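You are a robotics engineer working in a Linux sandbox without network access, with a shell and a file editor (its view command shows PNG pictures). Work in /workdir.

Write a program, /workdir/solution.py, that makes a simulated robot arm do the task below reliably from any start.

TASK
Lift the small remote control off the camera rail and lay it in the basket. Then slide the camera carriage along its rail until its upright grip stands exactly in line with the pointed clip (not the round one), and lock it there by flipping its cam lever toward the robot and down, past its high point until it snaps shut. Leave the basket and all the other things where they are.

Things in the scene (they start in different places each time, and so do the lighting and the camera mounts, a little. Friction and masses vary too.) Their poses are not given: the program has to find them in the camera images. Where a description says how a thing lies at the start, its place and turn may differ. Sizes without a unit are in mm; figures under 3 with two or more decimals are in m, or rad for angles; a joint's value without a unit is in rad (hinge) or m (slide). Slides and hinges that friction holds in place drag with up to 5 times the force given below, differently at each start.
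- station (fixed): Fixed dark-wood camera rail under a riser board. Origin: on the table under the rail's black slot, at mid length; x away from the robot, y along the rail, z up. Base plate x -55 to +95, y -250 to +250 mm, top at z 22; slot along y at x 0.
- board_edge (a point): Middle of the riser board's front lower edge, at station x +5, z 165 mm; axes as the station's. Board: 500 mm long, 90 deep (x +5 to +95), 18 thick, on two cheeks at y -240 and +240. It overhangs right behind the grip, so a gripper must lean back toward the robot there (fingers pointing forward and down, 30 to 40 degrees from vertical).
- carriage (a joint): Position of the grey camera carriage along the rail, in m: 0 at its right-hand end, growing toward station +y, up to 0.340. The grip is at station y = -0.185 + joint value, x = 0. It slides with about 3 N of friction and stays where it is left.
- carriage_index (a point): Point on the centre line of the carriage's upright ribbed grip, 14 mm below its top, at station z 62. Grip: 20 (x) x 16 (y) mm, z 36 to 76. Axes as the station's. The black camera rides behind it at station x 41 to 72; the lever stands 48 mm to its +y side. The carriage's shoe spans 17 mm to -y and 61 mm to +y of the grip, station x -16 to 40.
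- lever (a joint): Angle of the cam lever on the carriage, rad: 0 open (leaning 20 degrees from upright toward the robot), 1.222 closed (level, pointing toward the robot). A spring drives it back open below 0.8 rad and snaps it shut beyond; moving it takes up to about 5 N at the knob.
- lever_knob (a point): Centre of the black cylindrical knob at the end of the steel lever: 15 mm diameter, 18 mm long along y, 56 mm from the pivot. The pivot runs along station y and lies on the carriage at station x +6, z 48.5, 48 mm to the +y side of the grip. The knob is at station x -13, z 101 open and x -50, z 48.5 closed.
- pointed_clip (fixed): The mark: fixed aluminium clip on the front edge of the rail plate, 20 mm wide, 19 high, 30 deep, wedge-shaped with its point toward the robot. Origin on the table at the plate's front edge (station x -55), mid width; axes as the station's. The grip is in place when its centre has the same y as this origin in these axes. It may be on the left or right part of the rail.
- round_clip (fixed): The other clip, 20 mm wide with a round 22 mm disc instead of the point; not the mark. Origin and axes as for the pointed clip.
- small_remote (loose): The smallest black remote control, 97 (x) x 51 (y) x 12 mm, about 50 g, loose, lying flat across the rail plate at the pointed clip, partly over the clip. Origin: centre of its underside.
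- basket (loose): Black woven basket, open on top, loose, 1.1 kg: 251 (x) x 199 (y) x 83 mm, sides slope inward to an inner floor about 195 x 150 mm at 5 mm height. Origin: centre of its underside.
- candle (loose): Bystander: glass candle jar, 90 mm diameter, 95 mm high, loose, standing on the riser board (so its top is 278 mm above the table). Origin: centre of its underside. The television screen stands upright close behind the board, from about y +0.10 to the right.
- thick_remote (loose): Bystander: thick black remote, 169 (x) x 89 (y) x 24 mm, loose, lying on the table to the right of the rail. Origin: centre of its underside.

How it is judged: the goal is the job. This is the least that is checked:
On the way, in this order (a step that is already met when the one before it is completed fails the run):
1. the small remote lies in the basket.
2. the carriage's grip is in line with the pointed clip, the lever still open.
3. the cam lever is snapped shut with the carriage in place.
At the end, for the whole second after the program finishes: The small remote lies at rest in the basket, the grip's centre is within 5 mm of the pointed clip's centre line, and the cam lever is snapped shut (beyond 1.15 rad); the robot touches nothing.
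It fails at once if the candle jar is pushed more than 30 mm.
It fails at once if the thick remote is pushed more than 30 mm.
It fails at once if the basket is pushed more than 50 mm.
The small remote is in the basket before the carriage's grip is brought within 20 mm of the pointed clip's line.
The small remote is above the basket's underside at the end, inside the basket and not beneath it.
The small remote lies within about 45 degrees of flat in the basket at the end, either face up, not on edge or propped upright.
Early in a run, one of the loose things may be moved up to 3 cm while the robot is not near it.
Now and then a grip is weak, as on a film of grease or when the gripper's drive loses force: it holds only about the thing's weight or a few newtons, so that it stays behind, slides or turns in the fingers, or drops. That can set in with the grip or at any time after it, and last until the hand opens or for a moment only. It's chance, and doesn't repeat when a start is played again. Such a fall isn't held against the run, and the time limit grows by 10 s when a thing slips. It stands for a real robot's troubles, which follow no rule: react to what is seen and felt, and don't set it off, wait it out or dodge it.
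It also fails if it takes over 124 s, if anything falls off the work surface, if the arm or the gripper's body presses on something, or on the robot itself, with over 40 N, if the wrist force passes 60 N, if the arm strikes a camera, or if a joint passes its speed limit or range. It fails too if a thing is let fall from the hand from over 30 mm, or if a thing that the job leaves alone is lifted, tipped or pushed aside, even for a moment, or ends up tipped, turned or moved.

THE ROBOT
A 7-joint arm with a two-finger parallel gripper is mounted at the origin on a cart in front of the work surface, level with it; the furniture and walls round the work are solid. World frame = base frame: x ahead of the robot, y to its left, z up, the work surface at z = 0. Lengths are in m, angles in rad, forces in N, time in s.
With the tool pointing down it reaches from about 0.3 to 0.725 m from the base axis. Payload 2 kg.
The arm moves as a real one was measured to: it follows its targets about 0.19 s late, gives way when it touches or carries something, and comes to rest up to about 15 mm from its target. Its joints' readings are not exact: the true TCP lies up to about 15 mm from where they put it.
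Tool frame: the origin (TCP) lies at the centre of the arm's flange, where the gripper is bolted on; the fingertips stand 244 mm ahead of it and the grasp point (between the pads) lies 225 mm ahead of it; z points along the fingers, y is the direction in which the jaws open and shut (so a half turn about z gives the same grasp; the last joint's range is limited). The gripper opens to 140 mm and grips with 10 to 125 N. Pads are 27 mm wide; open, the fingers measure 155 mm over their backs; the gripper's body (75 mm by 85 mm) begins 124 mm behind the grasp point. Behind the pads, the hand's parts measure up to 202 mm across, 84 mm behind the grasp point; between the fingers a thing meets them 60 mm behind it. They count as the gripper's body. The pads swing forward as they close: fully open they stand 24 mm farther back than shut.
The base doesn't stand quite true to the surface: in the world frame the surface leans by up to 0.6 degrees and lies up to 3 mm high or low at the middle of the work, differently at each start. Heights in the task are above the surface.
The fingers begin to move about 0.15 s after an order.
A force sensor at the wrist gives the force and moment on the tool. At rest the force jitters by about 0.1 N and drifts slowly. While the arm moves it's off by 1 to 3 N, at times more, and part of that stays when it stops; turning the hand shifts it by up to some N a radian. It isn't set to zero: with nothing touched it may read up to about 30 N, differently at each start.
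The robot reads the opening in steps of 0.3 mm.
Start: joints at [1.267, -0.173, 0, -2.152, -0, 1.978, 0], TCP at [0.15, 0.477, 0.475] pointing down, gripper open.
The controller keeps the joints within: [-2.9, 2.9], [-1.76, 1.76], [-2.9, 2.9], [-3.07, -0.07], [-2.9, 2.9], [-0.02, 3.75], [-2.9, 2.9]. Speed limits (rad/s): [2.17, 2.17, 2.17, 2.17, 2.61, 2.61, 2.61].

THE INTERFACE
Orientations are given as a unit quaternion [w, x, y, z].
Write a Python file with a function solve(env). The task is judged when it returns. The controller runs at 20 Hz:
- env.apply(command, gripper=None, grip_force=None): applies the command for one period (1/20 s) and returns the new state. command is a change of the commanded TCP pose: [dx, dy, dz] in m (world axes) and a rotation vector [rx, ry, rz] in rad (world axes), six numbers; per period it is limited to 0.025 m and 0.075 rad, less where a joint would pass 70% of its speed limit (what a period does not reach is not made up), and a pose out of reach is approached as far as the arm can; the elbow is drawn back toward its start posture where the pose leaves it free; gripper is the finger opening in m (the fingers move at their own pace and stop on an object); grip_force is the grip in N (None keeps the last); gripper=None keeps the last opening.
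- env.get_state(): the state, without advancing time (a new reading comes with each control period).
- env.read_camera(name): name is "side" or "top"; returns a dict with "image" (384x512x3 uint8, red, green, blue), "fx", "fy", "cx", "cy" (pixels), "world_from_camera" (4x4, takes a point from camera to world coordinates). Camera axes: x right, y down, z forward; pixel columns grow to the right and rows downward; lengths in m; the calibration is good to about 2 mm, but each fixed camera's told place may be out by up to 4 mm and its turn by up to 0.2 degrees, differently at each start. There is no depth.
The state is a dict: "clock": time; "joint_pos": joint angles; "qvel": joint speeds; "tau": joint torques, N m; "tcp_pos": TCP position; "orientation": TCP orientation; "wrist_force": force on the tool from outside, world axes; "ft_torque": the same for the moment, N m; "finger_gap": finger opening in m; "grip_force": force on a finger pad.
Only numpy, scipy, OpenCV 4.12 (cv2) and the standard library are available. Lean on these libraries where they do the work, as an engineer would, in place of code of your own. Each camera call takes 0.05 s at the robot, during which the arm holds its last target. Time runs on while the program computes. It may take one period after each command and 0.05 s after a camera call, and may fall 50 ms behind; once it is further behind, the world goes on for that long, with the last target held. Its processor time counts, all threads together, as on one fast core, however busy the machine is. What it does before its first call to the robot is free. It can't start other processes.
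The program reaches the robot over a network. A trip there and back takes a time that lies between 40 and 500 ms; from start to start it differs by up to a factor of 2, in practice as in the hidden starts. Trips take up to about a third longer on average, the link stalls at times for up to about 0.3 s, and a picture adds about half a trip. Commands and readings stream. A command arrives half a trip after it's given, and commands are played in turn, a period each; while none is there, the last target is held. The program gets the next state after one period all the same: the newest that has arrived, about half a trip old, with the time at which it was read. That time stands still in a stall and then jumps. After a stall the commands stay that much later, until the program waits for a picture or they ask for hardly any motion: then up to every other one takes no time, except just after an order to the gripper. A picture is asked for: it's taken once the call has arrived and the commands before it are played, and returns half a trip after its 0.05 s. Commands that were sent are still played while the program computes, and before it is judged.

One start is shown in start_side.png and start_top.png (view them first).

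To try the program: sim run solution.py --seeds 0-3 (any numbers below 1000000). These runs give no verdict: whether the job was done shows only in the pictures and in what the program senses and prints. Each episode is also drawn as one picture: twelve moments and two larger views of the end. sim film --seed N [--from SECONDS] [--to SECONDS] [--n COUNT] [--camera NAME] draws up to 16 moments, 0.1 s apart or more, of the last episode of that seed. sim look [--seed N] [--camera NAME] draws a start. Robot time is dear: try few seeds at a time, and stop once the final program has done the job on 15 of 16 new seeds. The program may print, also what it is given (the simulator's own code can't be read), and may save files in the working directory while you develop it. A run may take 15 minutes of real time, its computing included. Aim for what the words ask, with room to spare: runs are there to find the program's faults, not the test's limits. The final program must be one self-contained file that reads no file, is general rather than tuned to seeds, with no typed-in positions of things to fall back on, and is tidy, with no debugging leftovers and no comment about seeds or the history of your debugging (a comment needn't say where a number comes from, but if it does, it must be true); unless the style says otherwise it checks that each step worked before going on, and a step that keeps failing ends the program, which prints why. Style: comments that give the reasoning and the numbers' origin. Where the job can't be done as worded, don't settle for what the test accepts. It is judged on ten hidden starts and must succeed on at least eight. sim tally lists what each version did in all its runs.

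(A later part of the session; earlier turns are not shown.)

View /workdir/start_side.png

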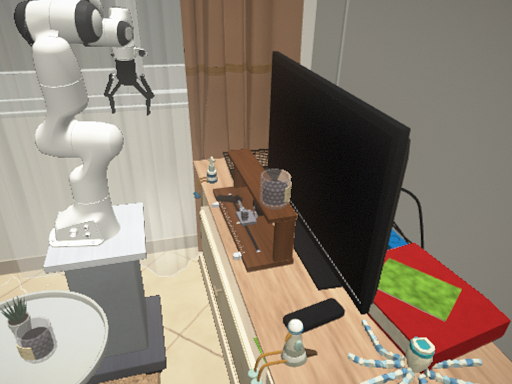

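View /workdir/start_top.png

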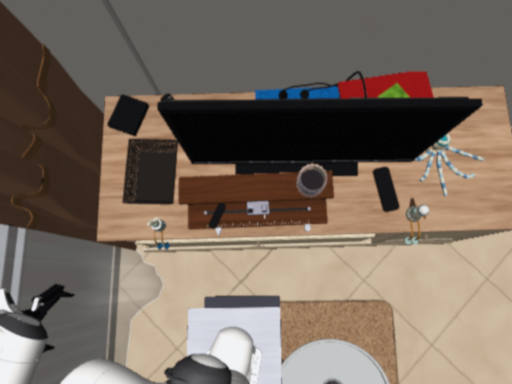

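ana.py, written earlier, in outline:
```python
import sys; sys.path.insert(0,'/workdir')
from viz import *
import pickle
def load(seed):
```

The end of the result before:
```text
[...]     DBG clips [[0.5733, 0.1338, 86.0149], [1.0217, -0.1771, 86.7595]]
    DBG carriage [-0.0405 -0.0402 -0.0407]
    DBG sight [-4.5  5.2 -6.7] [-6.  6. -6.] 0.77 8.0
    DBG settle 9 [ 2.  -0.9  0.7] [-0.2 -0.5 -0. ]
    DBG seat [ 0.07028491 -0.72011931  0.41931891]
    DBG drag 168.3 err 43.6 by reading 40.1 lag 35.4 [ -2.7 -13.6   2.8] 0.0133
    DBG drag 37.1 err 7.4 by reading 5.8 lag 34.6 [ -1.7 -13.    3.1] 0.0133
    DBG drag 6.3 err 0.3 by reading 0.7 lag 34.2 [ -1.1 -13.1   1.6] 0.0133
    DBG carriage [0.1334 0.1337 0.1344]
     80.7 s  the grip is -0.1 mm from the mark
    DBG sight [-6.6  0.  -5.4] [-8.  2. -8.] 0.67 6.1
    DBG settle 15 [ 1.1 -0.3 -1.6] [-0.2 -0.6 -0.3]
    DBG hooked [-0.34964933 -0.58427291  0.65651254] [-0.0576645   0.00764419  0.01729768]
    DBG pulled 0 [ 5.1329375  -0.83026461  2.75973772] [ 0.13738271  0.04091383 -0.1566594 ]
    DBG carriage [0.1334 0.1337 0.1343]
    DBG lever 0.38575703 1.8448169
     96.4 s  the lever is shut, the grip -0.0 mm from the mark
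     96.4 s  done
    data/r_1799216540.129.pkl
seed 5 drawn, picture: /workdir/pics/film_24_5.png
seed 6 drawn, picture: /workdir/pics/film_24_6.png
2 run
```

```bash
cd /workdir; python3 ana.py 6 13.6 18 2 | cut -c1-130; echo; python3 ana.py 5 15 19.5 3 | cut -c1-130; echo; python3 ana.py 5 36 41 3 | cut -c1-130; sim film --seed 6 --from 14 --to 17.5 --n 12 --camera side
```

```text
13.73 [-24.5 149.8  49.4] [-27.7 147.2  56.5] [-31.  -21.9 179.5] F [0. 0. 0.] gap 65.1 0 -0.43 -0.25 0.41 -2.86 -0.51 2.92 1.03
13.83 [-24.2 149.6  47.8] [-27.9 147.1  56. ] [-31.  -21.9 179.4] F [-0.2 -0.1  0.7] gap 65.1 0 -0.43 -0.25 0.41 -2.86 -0.51 2.92 
13.93 [-24.  149.5  46.2] [-28.3 147.1  55.3] [-31.  -21.9 179.3] F [-0.4 -0.2  0. ] gap 65.1 0 -0.43 -0.25 0.41 -2.85 -0.52 2.92 
14.02 [-23.6 149.4  44.6] [-28.7 147.3  54.2] [-30.9 -21.9 179.3] F [-0.3  0.  -0. ] gap 65.1 0 -0.43 -0.24 0.41 -2.85 -0.54 2.92 
14.12 [-23.1 149.   43.1] [-29.2 148.   52.6] [-30.9 -21.9 179.1] F [-0.4  0.5  0.6] gap 65.1 0 -0.43 -0.24 0.41 -2.85 -0.55 2.92 
14.22 [-22.5 148.4  41.6] [-29.6 148.5  51.1] [-30.8 -21.8 179. ] F [-0.4  0.4  0.3] gap 65.1 0 -0.43 -0.23 0.41 -2.85 -0.57 2.92 
14.32 [-22.  147.8  40.1] [-29.7 148.4  49.7] [-30.8 -21.8 179. ] F [-0.4  1.1  0.5] gap 65.1 0 -0.43 -0.23 0.41 -2.85 -0.58 2.92 
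14.43 [-21.5 147.5  38.6] [-29.4 147.7  48. ] [-30.8 -21.8 178.9] F [-0.3  1.1  0.3] gap 65.1 0 -0.44 -0.22 0.41 -2.85 -0.60 2.93 
14.53 [-21.1 147.4  37. ] [-29.1 147.   46.6] [-30.9 -21.8 178.9] F [-0.6  0.7  0.9] gap 65.1 0 -0.44 -0.21 0.41 -2.84 -0.62 2.93 
14.59 [-20.8 147.5  35.4] [-28.9 146.4  45.6] [-30.9 -21.8 178.9] F [-0.2  0.8  0.9] gap 65.1 0 -0.44 -0.21 0.41 -2.84 -0.63 2.93 
14.59 [-20.5 147.7  33.8] [-28.9 146.4  45.6] [-30.9 -21.8 178.9] F [-0.2  0.8  0.9] gap 65.1 0 -0.44 -0.21 0.41 -2.84 -0.63 2.93 
14.81 [-20.1 147.6  32.2] [-27.7 144.8  42.4] [-30.9 -21.8 178.9] F [0.  0.4 0.7] gap 65.1 0 -0.46 -0.19 0.41 -2.83 -0.68 2.94 1.1
14.91 [-20.  147.9  30.6] [-27.1 144.1  40.9] [-30.9 -21.9 178.9] F [-0.6  0.8  0.7] gap 65.1 0 -0.46 -0.18 0.41 -2.83 -0.70 2.94 
15.02 [-19.8 148.1  29. ] [-26.6 143.6  39.3] [-30.9 -21.8 178.9] F [-0.6  0.6  0.7] gap 65.1 0 -0.47 -0.18 0.41 -2.83 -0.72 2.94 
15.08 [-19.6 148.2  27.4] [-26.4 143.5  38.3] [-30.9 -21.8 178.9] F [-0.2  0.3  0.9] gap 65.1 0 -0.47 -0.17 0.41 -2.82 -0.73 2.95 
15.22 [-19.4 148.2  25.8] [-25.9 143.5  36.6] [-30.9 -21.9 178.8] F [0.2 0.5 0.6] gap 65.1 0 -0.47 -0.16 0.41 -2.82 -0.75 2.95 1.2
15.31 [-19.3 148.3  24.2] [-25.6 143.6  35.4] [-30.9 -21.9 178.8] F [-0.2 -0.1  0.5] gap 65.1 0 -0.48 -0.16 0.41 -2.82 -0.77 2.95 
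15.41 [-19.1 148.2  22.6] [-25.4 143.7  33.9] [-30.9 -21.9 178.8] F [0.3 1.  0.7] gap 65.1 0 -0.48 -0.15 0.41 -2.81 -0.80 2.95 1.2
15.51 [-18.9 148.1  21. ] [-25.1 144.   32.3] [-30.9 -21.9 178.7] F [-0.   0.3  0.6] gap 65.1 0 -0.48 -0.14 0.41 -2.81 -0.82 2.95 
15.57 [-18.7 148.   19.5] [-25.  144.3  31.2] [-30.8 -21.9 178.7] F [-0.6  0.7  0.4] gap 65.1 0 -0.48 -0.14 0.41 -2.81 -0.83 2.95 
15.67 [-18.6 147.8  17.9] [-24.8 144.9  29.8] [-30.8 -22.  178.7] F [-0.8  0.7  1.5] gap 65.1 1 -0.48 -0.13 0.41 -2.80 -0.85 2.95 
15.83 [-18.5 147.7  17.1] [-24.4 144.9  29.4] [-30.5 -22.3 178.5] F [-7.5  1.6 10.7] gap 65.1 5 -0.48 -0.13 0.41 -2.80 -0.89 2.95 
15.91 [-18.5 147.7  17.9] [-24.4 144.8  29.5] [-30.5 -22.5 178.5] F [-7.9  2.7 10.9] gap 65.1 5 -0.48 -0.13 0.41 -2.80 -0.91 2.95 
16.02 [-18.5 147.7  19.9] [-24.4 144.8  29.5] [-30.3 -22.8 178.5] F [-9.5  2.9 12.2] gap 65.1 6 -0.48 -0.13 0.41 -2.80 -0.93 2.95 
16.10 [-18.5 147.7  23.1] [-24.3 144.9  29.4] [-30.2 -23.  178.5] F [-11.6   3.6  14.4] gap 65.1 7 -0.48 -0.13 0.40 -2.80 -0.95 2.
16.19 [-18.5 147.7  27. ] [-24.3 144.9  29.3] [-30.1 -23.2 178.6] F [-12.1   3.3  16. ] gap 65.1 8 -0.48 -0.13 0.40 -2.80 -0.97 2.
16.27 [-18.5 147.7  30. ] [-24.4 144.9  29.3] [-30.1 -23.3 178.6] F [-12.4   3.5  16.6] gap 65.1 8 -0.48 -0.13 0.39 -2.80 -0.99 2.
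16.36 [-18.5 147.7  31.8] [-24.4 144.9  29.3] [-30.1 -23.4 178.7] F [-13.    3.7  16.8] gap 65.1 8 -0.47 -0.13 0.38 -2.80 -1.00 2.
16.53 [-18.5 147.7  32.4] [-24.4 145.   29.3] [-30.2 -23.4 178.8] F [-11.9   2.8  14.4] gap 65.1 7 -0.45 -0.12 0.36 -2.80 -1.00 2.
16.62 [-18.5 147.7  32.4] [-24.3 144.9  29.4] [-30.4 -23.4 178.9] F [-9.4  2.2  9.9] gap 65.1 5 -0.45 -0.12 0.35 -2.80 -1.00 2.96 
16.73 [-18.5 147.7  32.4] [-24.  144.8  29.5] [-30.9 -23.1 179.2] F [-2.4  0.5  2.5] gap 65.1 1 -0.43 -0.12 0.34 -2.80 -0.98 2.96 
16.82 [-18.5 147.7  32.4] [-22.5 144.6  30.1] [-31.4 -22.8 179.5] F [-0.3  0.7  0.6] gap 65.1 0 -0.42 -0.12 0.33 -2.80 -0.95 2.96 
16.93 [-18.5 147.7  32.4] [-20.5 144.8  31.3] [-31.6 -22.6 179.8] F [-0.   0.1  1.2] gap 65.1 0 -0.41 -0.12 0.32 -2.80 -0.92 2.96 
17.02 [-18.5 147.7  32.4] [-19.4 145.5  32.1] [-31.6 -22.4 180. ] F [-0.5 -0.3  0.2] gap 65.1 0 -0.40 -0.12 0.31 -2.79 -0.91 2.96 
17.05 [-18.5 147.7  32.4] [-19.3 145.7  32.1] [ -31.6  -22.4 -180. ] F [-0.3  0.1  0.4] gap 65.1 0 -0.39 -0.12 0.30 -2.79 -0.91 2.
17.23 [-18.5 147.7  32.4] [-19.  146.7  32.4] [ -31.6  -22.4 -179.9] F [-0.6  0.7  0.3] gap 57.8 0 -0.38 -0.12 0.29 -2.79 -0.90 2.
17.31 [-18.5 147.7  32.4] [-18.9 146.9  32.4] [ -31.6  -22.4 -179.8] F [-0.4  0.8  0.4] gap 51.5 0 -0.38 -0.12 0.29 -2.79 -0.90 2.
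17.43 [-18.5 147.7  32.4] [-18.9 146.9  32.5] [ -31.7  -22.3 -179.8] F [-0.3  0.8  0.3] gap 42.7 0 -0.37 -0.12 0.29 -2.79 -0.90 2.
17.48 [-18.5 147.7  32.4] [-18.8 147.   32.6] [ -31.7  -22.3 -179.8] F [-0.1  0.7  0.2] gap 38.6 0 -0.37 -0.12 0.28 -2.79 -0.90 2.
17.62 [-18.5 147.7  32.4] [-18.6 147.1  32.8] [ -31.7  -22.4 -179.7] F [-0.7  1.1  2. ] gap 28.1 23 -0.37 -0.12 0.28 -2.79 -0.90 2
17.70 [-18.5 147.7  32.4] [-18.3 147.2  33. ] [ -31.7  -22.4 -179.7] F [-0.2  0.8 -0.5] gap 27.2 40 -0.36 -0.12 0.27 -2.79 -0.90 2
17.82 [-18.5 147.7  32.4] [-18.2 147.3  33.1] [ -31.7  -22.4 -179.7] F [-0.2  0.5  0.4] gap 27.2 40 -0.36 -0.12 0.27 -2.79 -0.90 2
17.90 [-18.5 147.7  32.4] [-18.2 147.3  33.1] [ -31.8  -22.4 -179.6] F [-0.3  0.4  0. ] gap 29.7 6 -0.36 -0.12 0.27 -2.79 -0.90 2.
17.96 [-18.5 147.7  32.4] [-18.1 147.4  33.2] [ -31.8  -22.4 -179.6] F [-0.5  0.5  0. ] gap 29.7 2 -0.35 -0.12 0.26 -2.79 -0.90 2.

15.15 [ -5.6 133.7  33.9] [-13.2 128.3  44.9] [-20.9 -21.7 178.9] F [0. 0. 0.] gap 65.1 0 -0.31 -0.11 0.28 -2.75 -0.72 2.95 1.07
15.26 [ -5.1 133.8  31.6] [-12.9 128.3  43.2] [-20.9 -21.8 178.9] F [-0.8 -0.1 -0.1] gap 65.1 0 -0.31 -0.10 0.28 -2.75 -0.74 2.95 
15.40 [ -4.6 133.9  29.2] [-12.4 128.3  40.9] [-21.  -21.8 178.9] F [ 0.2 -0.4 -0.6] gap 65.1 0 -0.31 -0.09 0.27 -2.74 -0.77 2.95 
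15.59 [ -4.3 134.   26.7] [-11.4 128.   38. ] [-21.  -21.8 178.9] F [-0.1 -0.4 -0.5] gap 65.1 0 -0.30 -0.08 0.26 -2.74 -0.80 2.96 
15.73 [ -4.1 134.2  24.3] [-10.7 128.   35.8] [-21.  -21.8 178.9] F [ 0.1 -0.3 -0.5] gap 65.1 0 -0.30 -0.07 0.26 -2.73 -0.82 2.96 
15.90 [ -3.8 134.3  21.9] [ -9.9 128.1  33.3] [-21.  -21.8 178.9] F [-0.5 -0.5 -0.3] gap 65.1 0 -0.29 -0.05 0.25 -2.72 -0.85 2.96 
16.05 [ -3.5 134.2  19.6] [ -9.4 128.2  31. ] [-21.  -21.8 178.9] F [-0.1 -0.2 -0.3] gap 65.1 0 -0.29 -0.04 0.24 -2.72 -0.88 2.96 
16.18 [ -3.1 134.2  17.2] [ -9.1 128.3  28.8] [-21.  -21.8 178.9] F [ 0.  -0.5 -0.3] gap 65.1 0 -0.28 -0.04 0.23 -2.71 -0.90 2.96 
16.27 [ -2.8 134.1  14.9] [ -8.9 128.4  27.3] [-21.  -21.8 178.9] F [ 0.6 -0.6 -0.4] gap 65.1 0 -0.28 -0.03 0.22 -2.71 -0.92 2.96 
16.48 [ -2.7 134.1  14.3] [ -8.7 128.5  26.5] [-20.8 -22.1 178.8] F [-4.7 -0.6  7.9] gap 65.1 4 -0.27 -0.03 0.21 -2.71 -0.95 2.97 
16.65 [ -2.7 134.1  16.9] [ -8.7 128.5  26.5] [-20.8 -22.4 178.8] F [-5.2  0.   8. ] gap 65.1 4 -0.25 -0.03 0.19 -2.71 -0.98 2.97 
16.78 [ -2.7 134.1  22.1] [ -8.8 128.5  26.5] [-20.7 -22.6 178.8] F [-6.3 -0.1  9.4] gap 65.1 5 -0.25 -0.03 0.18 -2.71 -1.00 2.97 
16.94 [ -2.7 134.1  26.9] [ -8.8 128.6  26.4] [-20.7 -22.8 178.8] F [-8.   0.2 11.4] gap 65.1 6 -0.24 -0.03 0.17 -2.71 -1.02 2.97 
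17.09 [ -2.7 134.1  29.2] [ -8.8 128.6  26.4] [-20.7 -22.9 178.8] F [-7.8 -0.1 11.1] gap 65.1 5 -0.23 -0.03 0.16 -2.71 -1.03 2.97 
17.25 [ -2.7 134.1  29.3] [ -8.8 128.6  26.4] [-20.7 -22.9 178.8] F [-7.8 -0.5 10.8] gap 65.1 5 -0.22 -0.03 0.15 -2.71 -1.03 2.97 
17.38 [ -2.7 134.1  29.3] [ -8.3 128.7  26.7] [-21.2 -22.7 179.1] F [-2.3 -0.6  2.8] gap 65.1 1 -0.21 -0.03 0.14 -2.71 -1.01 2.97 
17.54 [ -2.7 134.1  29.3] [ -6. 130.  28.] [-21.6 -22.4 179.5] F [ 0.1 -0.3 -0.1] gap 65.1 0 -0.20 -0.02 0.14 -2.70 -0.97 2.97 1.2
17.66 [ -2.7 134.1  29.3] [ -4.6 131.3  28.9] [-21.6 -22.3 179.7] F [-0.2 -0.4 -0.4] gap 65.1 0 -0.19 -0.02 0.14 -2.70 -0.95 2.97 
17.82 [ -2.7 134.1  29.3] [ -4.3 132.   29.2] [-21.6 -22.2 179.7] F [-0.1 -0.3 -0.4] gap 61.6 0 -0.19 -0.02 0.13 -2.70 -0.94 2.97 
17.98 [ -2.7 134.1  29.3] [ -4.2 131.9  29.2] [-21.6 -22.2 179.7] F [ 0.  -0.1 -0.7] gap 49.9 0 -0.18 -0.02 0.13 -2.70 -0.94 2.97 
18.12 [ -2.7 134.1  29.3] [ -4.2 131.9  29.2] [-21.6 -22.2 179.7] F [ 0.2 -0.4 -0.5] gap 38.6 0 -0.18 -0.02 0.12 -2.70 -0.94 2.97 
18.20 [ -2.7 134.1  29.3] [ -4.2 131.9  29.2] [-21.6 -22.2 179.8] F [ 0.2 -0.3 -0.3] gap 32.2 1 -0.18 -0.02 0.12 -2.70 -0.94 2.97 
18.40 [ -2.7 134.1  29.3] [ -3.7 132.2  29.6] [-21.6 -22.3 179.8] F [-0.2 -0.2 -0.4] gap 27.2 40 -0.17 -0.03 0.11 -2.70 -0.94 2.97
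18.59 [ -2.7 134.1  29.3] [ -3.6 132.2  29.6] [-21.6 -22.3 179.8] F [ 0.1 -0.  -0.8] gap 27.2 40 -0.16 -0.03 0.11 -2.70 -0.94 2.97
18.75 [ -2.7 134.1  29.3] [ -3.6 132.2  29.6] [-21.6 -22.3 179.8] F [-0.1 -0.2 -0.9] gap 27.2 40 -0.16 -0.03 0.10 -2.70 -0.94 2.97
18.86 [ -2.8 134.1  29.9] [ -3.6 132.2  29.6] [-21.6 -22.3 179.8] F [-0.1 -0.1 -0.6] gap 29.4 8 -0.16 -0.03 0.10 -2.70 -0.94 2.97 
19.00 [ -3.9 134.6  34.9] [ -3.6 132.1  29.7] [-21.6 -22.3 179.8] F [ 0.  -0.3 -0.5] gap 29.7 5 -0.16 -0.03 0.10 -2.70 -0.94 2.97 
19.20 [ -6.3 135.5  44.9] [ -3.6 132.1  29.7] [-21.7 -22.3 179.8] F [-0.1 -0.2 -0.4] gap 29.7 5 -0.15 -0.03 0.09 -2.70 -0.94 2.97 
19.34 [ -9.7 136.9  56.2] [ -3.6 132.1  29.7] [-21.7 -22.3 179.8] F [-0.1 -0.5 -0.6] gap 29.7 5 -0.15 -0.03 0.09 -2.70 -0.94 2.97 

36.17 [ -8.4 141.4  32. ] [-15.5 135.5  43.3] [-22.5 -21.9 179. ] F [0. 0. 0.] gap 65.1 0 -0.34 -0.11 0.34 -2.75 -0.74 2.94 1.14
36.34 [ -7.8 141.7  29.6] [-15.1 135.2  40.5] [-22.5 -21.8 178.9] F [-0.1  0.1  0.7] gap 65.1 0 -0.33 -0.09 0.33 -2.74 -0.77 2.94 
36.50 [ -7.3 141.9  27.2] [-14.5 135.1  38.1] [-22.5 -21.8 178.9] F [ 0.1 -0.6  0.6] gap 65.1 0 -0.33 -0.08 0.32 -2.74 -0.80 2.94 
36.64 [ -7.  142.1  24.8] [-13.8 135.2  36. ] [-22.5 -21.8 178.8] F [-0.4 -0.5  0.4] gap 65.1 0 -0.32 -0.07 0.31 -2.73 -0.82 2.94 
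36.78 [ -6.7 142.1  22.4] [-13.1 135.4  33.9] [-22.5 -21.8 178.8] F [-0.4 -0.8  0.4] gap 65.1 0 -0.32 -0.06 0.30 -2.73 -0.85 2.94 
36.93 [ -6.3 142.1  20.1] [-12.5 135.7  31.6] [-22.5 -21.9 178.8] F [-0.3 -0.6  0.7] gap 65.1 0 -0.31 -0.05 0.29 -2.72 -0.88 2.94 
37.08 [ -6.  142.   17.7] [-12.1 135.9  29.3] [-22.5 -21.9 178.8] F [ 0.2 -0.4  0.1] gap 65.1 0 -0.30 -0.04 0.28 -2.71 -0.90 2.94 
37.19 [ -5.6 141.9  15.3] [-11.7 136.1  27.5] [-22.5 -21.9 178.8] F [-0.4 -0.4  0.6] gap 65.1 0 -0.29 -0.04 0.27 -2.71 -0.92 2.94 
37.19 [ -5.2 141.9  12.9] [-11.7 136.1  27.5] [-22.5 -21.9 178.8] F [-0.4 -0.4  0.6] gap 65.1 0 -0.29 -0.04 0.27 -2.71 -0.92 2.94 
37.54 [ -5.1 141.9  12.4] [-11.4 136.2  26.6] [-22.2 -22.4 178.7] F [-6.6 -0.5  9.3] gap 65.1 4 -0.27 -0.03 0.24 -2.71 -0.97 2.95 
37.67 [ -5.1 141.9  15. ] [-11.5 136.2  26.6] [-22.2 -22.5 178.7] F [-6.7 -0.5  9.3] gap 65.1 4 -0.26 -0.03 0.23 -2.71 -0.99 2.95 
37.83 [ -5.1 141.9  20.1] [-11.5 136.2  26.6] [-22.2 -22.7 178.7] F [-7.5 -0.2 10.3] gap 65.1 5 -0.25 -0.03 0.22 -2.71 -1.00 2.95 
37.99 [ -5.1 141.9  25.6] [-11.5 136.3  26.5] [-22.1 -22.9 178.8] F [-8.9  0.  12.8] gap 65.1 6 -0.24 -0.03 0.21 -2.71 -1.03 2.95 
38.14 [ -5.1 141.9  28.7] [-11.5 136.3  26.4] [-22.1 -23.1 178.8] F [-10.   -0.   13.7] gap 65.1 7 -0.23 -0.03 0.19 -2.71 -1.04 2.
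38.25 [ -5.1 141.9  29.3] [-11.5 136.3  26.4] [-22.1 -23.1 178.8] F [-9.8 -0.  13.4] gap 65.1 6 -0.22 -0.03 0.18 -2.71 -1.04 2.95 
38.42 [ -5.1 141.9  29.3] [-11.5 136.4  26.5] [-22.2 -23.1 178.9] F [-9.9 -0.6 12.2] gap 65.1 6 -0.21 -0.03 0.17 -2.71 -1.04 2.95 
38.54 [ -5.1 141.9  29.3] [-11.2 136.4  26.7] [-22.6 -22.9 179.1] F [-4.8 -1.6  4.5] gap 65.1 2 -0.20 -0.03 0.17 -2.71 -1.02 2.95 
38.73 [ -5.1 141.9  29.3] [ -8.3 137.7  28.1] [-23.1 -22.5 179.5] F [-0.3 -0.9  0.1] gap 65.1 0 -0.19 -0.03 0.16 -2.70 -0.97 2.95 
38.87 [ -5.1 141.9  29.3] [ -6.7 139.1  29.2] [-23.1 -22.4 179.7] F [-0.4 -0.5  0.2] gap 65.1 0 -0.18 -0.03 0.15 -2.70 -0.95 2.95 
39.02 [ -5.1 141.9  29.3] [ -6.5 139.7  29.4] [-23.1 -22.3 179.8] F [-0.1 -0.6  0.2] gap 61.6 0 -0.18 -0.03 0.15 -2.70 -0.94 2.95 
39.20 [ -5.1 141.9  29.3] [ -6.5 139.7  29.4] [-23.1 -22.3 179.8] F [-0.1 -0.5  0.5] gap 47.7 0 -0.17 -0.03 0.14 -2.70 -0.94 2.95 
39.33 [ -5.1 141.9  29.3] [ -6.5 139.6  29.4] [-23.1 -22.3 179.8] F [-0.3 -0.4  0.5] gap 38.6 0 -0.16 -0.03 0.14 -2.70 -0.94 2.95 
39.45 [ -5.1 141.9  29.3] [ -6.4 139.7  29.4] [-23.1 -22.3 179.8] F [-4.5 -0.9  9.8] gap 28.8 17 -0.16 -0.03 0.13 -2.70 -0.94 2.95
39.63 [ -5.1 141.9  29.3] [ -5.9 139.8  29.8] [-23.1 -22.3 179.8] F [-0.6 -0.5  1.1] gap 27.2 40 -0.15 -0.03 0.13 -2.70 -0.94 2.95
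39.77 [ -5.1 141.9  29.3] [ -5.9 139.8  29.8] [-23.1 -22.3 179.9] F [-0.4 -0.6  0.2] gap 30.0 2 -0.15 -0.03 0.12 -2.70 -0.94 2.95 
39.95 [ -5.1 141.9  29.3] [ -5.9 139.8  29.8] [-23.2 -22.3 179.9] F [-0.5 -0.6  0.2] gap 30.0 2 -0.15 -0.03 0.12 -2.70 -0.94 2.95 
40.05 [ -5.9 142.2  32.6] [ -5.9 139.8  29.8] [-23.2 -22.3 179.9] F [-0.4 -0.6  0.3] gap 30.0 2 -0.14 -0.03 0.11 -2.70 -0.94 2.95 
40.25 [ -7.8 143.   40.9] [ -5.9 139.8  29.8] [-23.2 -22.3 179.9] F [-0.5 -0.7  0.1] gap 30.0 2 -0.14 -0.03 0.11 -2.70 -0.94 2.95 
40.38 [-11.1 144.4  52.3] [ -5.9 139.8  29.8] [-23.2 -22.3 179.9] F [-0.5 -0.7  0.3] gap 30.0 2 -0.13 -0.03 0.11 -2.70 -0.94 2.95 
40.55 [-15.1 146.1  63.5] [ -5.9 139.8  29.8] [-23.2 -22.3 179.9] F [-0.2 -0.4  0.4] gap 30.0 2 -0.13 -0.03 0.10 -2.70 -0.94 2.95 
40.67 [-19.4 147.9  74.5] [ -5.8 139.9  29.9] [-23.2 -22.3 179.9] F [-0.3 -0.3  0.4] gap 30.0 2 -0.13 -0.03 0.10 -2.70 -0.94 2.95 
40.83 [-22.3 149.2  85.9] [ -5.3 141.7  30.3] [ -23.3  -21.9 -179.9] F [-0.6 -0.9  0.5] gap 30.0 2 -0.12 -0.03 0.10 -2.70 -0.90 2.
40.98 [-23.7 149.8  97.7] [ -2.2 145.4  35.4] [ -23.3  -21.7 -179.3] F [ 1.3 -1.2  0.1] gap 30.0 1 -0.11 -0.04 0.09 -2.70 -0.84 2.
picture: /workdir/pics/part_0_6.png
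```

View /workdir/pics/part_0_6.png

```bash
cd /workdir; cat > gr.py <<'E'
import sys; from ana import *
for seed in sys.argv[1:]:
    L,I,top,side,W=load(seed);last=None;print('seed',seed)
    for c,g,s in L:
        k=(round(s['finger_gap']*1e3/6),int(np.digitize(s['grip_force'],[.5,9,30])))
        if k!=last and s['finger_gap']<.033 and (last is None or k[1]!=last[1] or k[0]<=1 or last[1]): print('  %.2f z=%.0f y=%.0f gap %.1f f %.1f'%(s['clock'],tip(s,W)[0][2]*1e3,tip(s,W)[0][1]*1e3,s['finger_gap']*1e3,s['grip_force']))
        last=k
E
python3 gr.py 5 6
```

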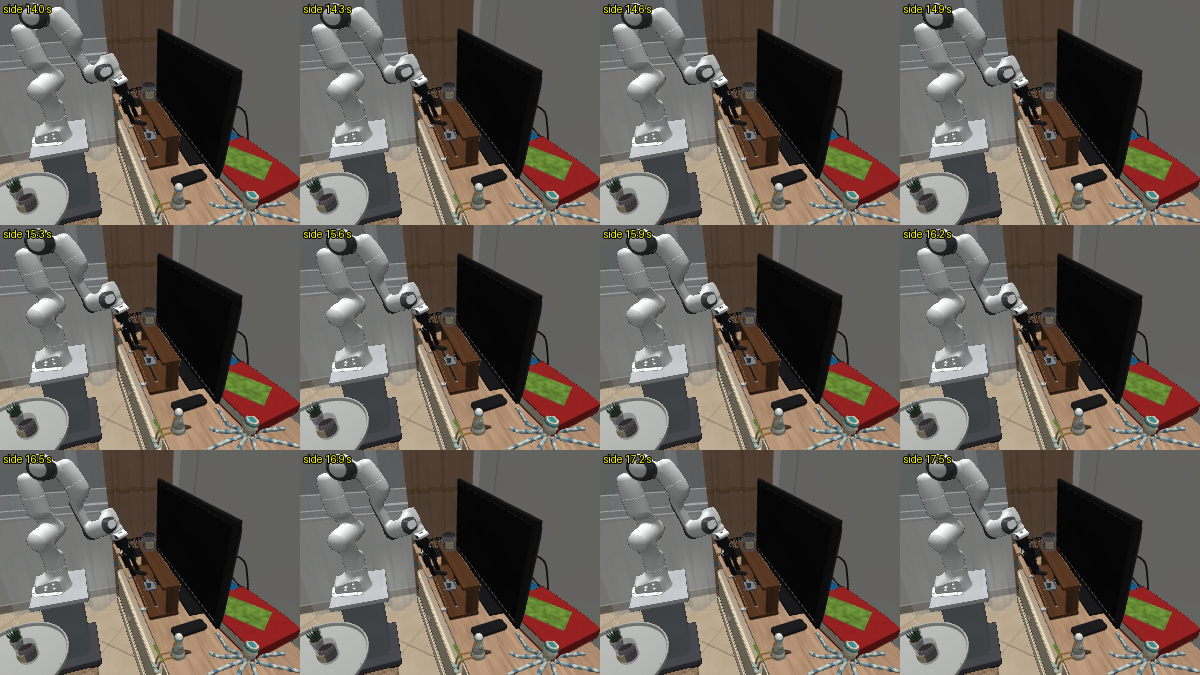

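```text
seed 5
  18.20 z=29 y=132 gap 32.2 f 0.7
  18.25 z=29 y=132 gap 28.8 f 16.6
  18.35 z=30 y=132 gap 27.2 f 40.1
  18.86 z=30 y=132 gap 29.4 f 8.3
  19.88 z=42 y=139 gap 19.9 f 0.0
  19.96 z=48 y=139 gap 0.3 f 0.0
  25.22 z=213 y=361 gap 4.1 f 0.0
  39.45 z=29 y=140 gap 28.8 f 16.6
  39.50 z=30 y=140 gap 27.2 f 40.0
  39.73 z=30 y=140 gap 29.7 f 5.7
  41.06 z=40 y=147 gap 26.9 f 2.2
  41.11 z=44 y=147 gap 12.3 f 0.0
  41.20 z=51 y=148 gap 0.0 f 0.0
  60.38 z=30 y=149 gap 27.8 f 28.4
  60.42 z=30 y=149 gap 27.2 f 39.9
  73.09 z=16 y=473 gap 32.9 f 0.0
  90.50 z=61 y=-65 gap 18.3 f 2.0
  90.55 z=61 y=-66 gap 14.9 f 21.0
  90.62 z=61 y=-66 gap 13.3 f 49.4
  100.76 z=62 y=123 gap 18.6 f 0.0
  111.23 z=147 y=173 gap 3.5 f 0.0
  111.28 z=147 y=173 gap 0.0 f 0.0
  117.74 z=104 y=176 gap 0.0 f 1.2
  118.95 z=77 y=176 gap -0.0 f 0.4
  119.29 z=61 y=175 gap -0.0 f 1.2
  120.16 z=62 y=175 gap -0.0 f 0.5
seed 6
  17.62 z=33 y=147 gap 28.1 f 22.7
  17.65 z=33 y=147 gap 27.2 f 38.3
  17.88 z=33 y=147 gap 29.1 f 13.4
  17.90 z=33 y=147 gap 29.7 f 5.7
  19.12 z=48 y=153 gap 8.5 f 0.0
  19.17 z=51 y=153 gap 0.6 f 0.0
  37.82 z=33 y=155 gap 31.0 f 1.0
  37.87 z=33 y=155 gap 28.1 f 28.9
  37.91 z=33 y=155 gap 27.2 f 39.2
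  38.03 z=34 y=155 gap 26.9 f 40.7
  38.08 z=34 y=155 gap 28.4 f 18.9
  39.17 z=36 y=160 gap 26.5 f 44.1
  50.56 z=18 y=471 gap 28.8 f 14.4
  50.58 z=18 y=471 gap 30.0 f 0.1
  66.66 z=65 y=-47 gap 15.8 f 6.2
  66.71 z=65 y=-47 gap 13.9 f 38.3
  76.09 z=65 y=131 gap 16.4 f 0.0
  85.70 z=150 y=177 gap 0.9 f 0.0
  91.72 z=108 y=181 gap 0.0 f 1.0
  93.08 z=80 y=181 gap 0.0 f 0.1
```

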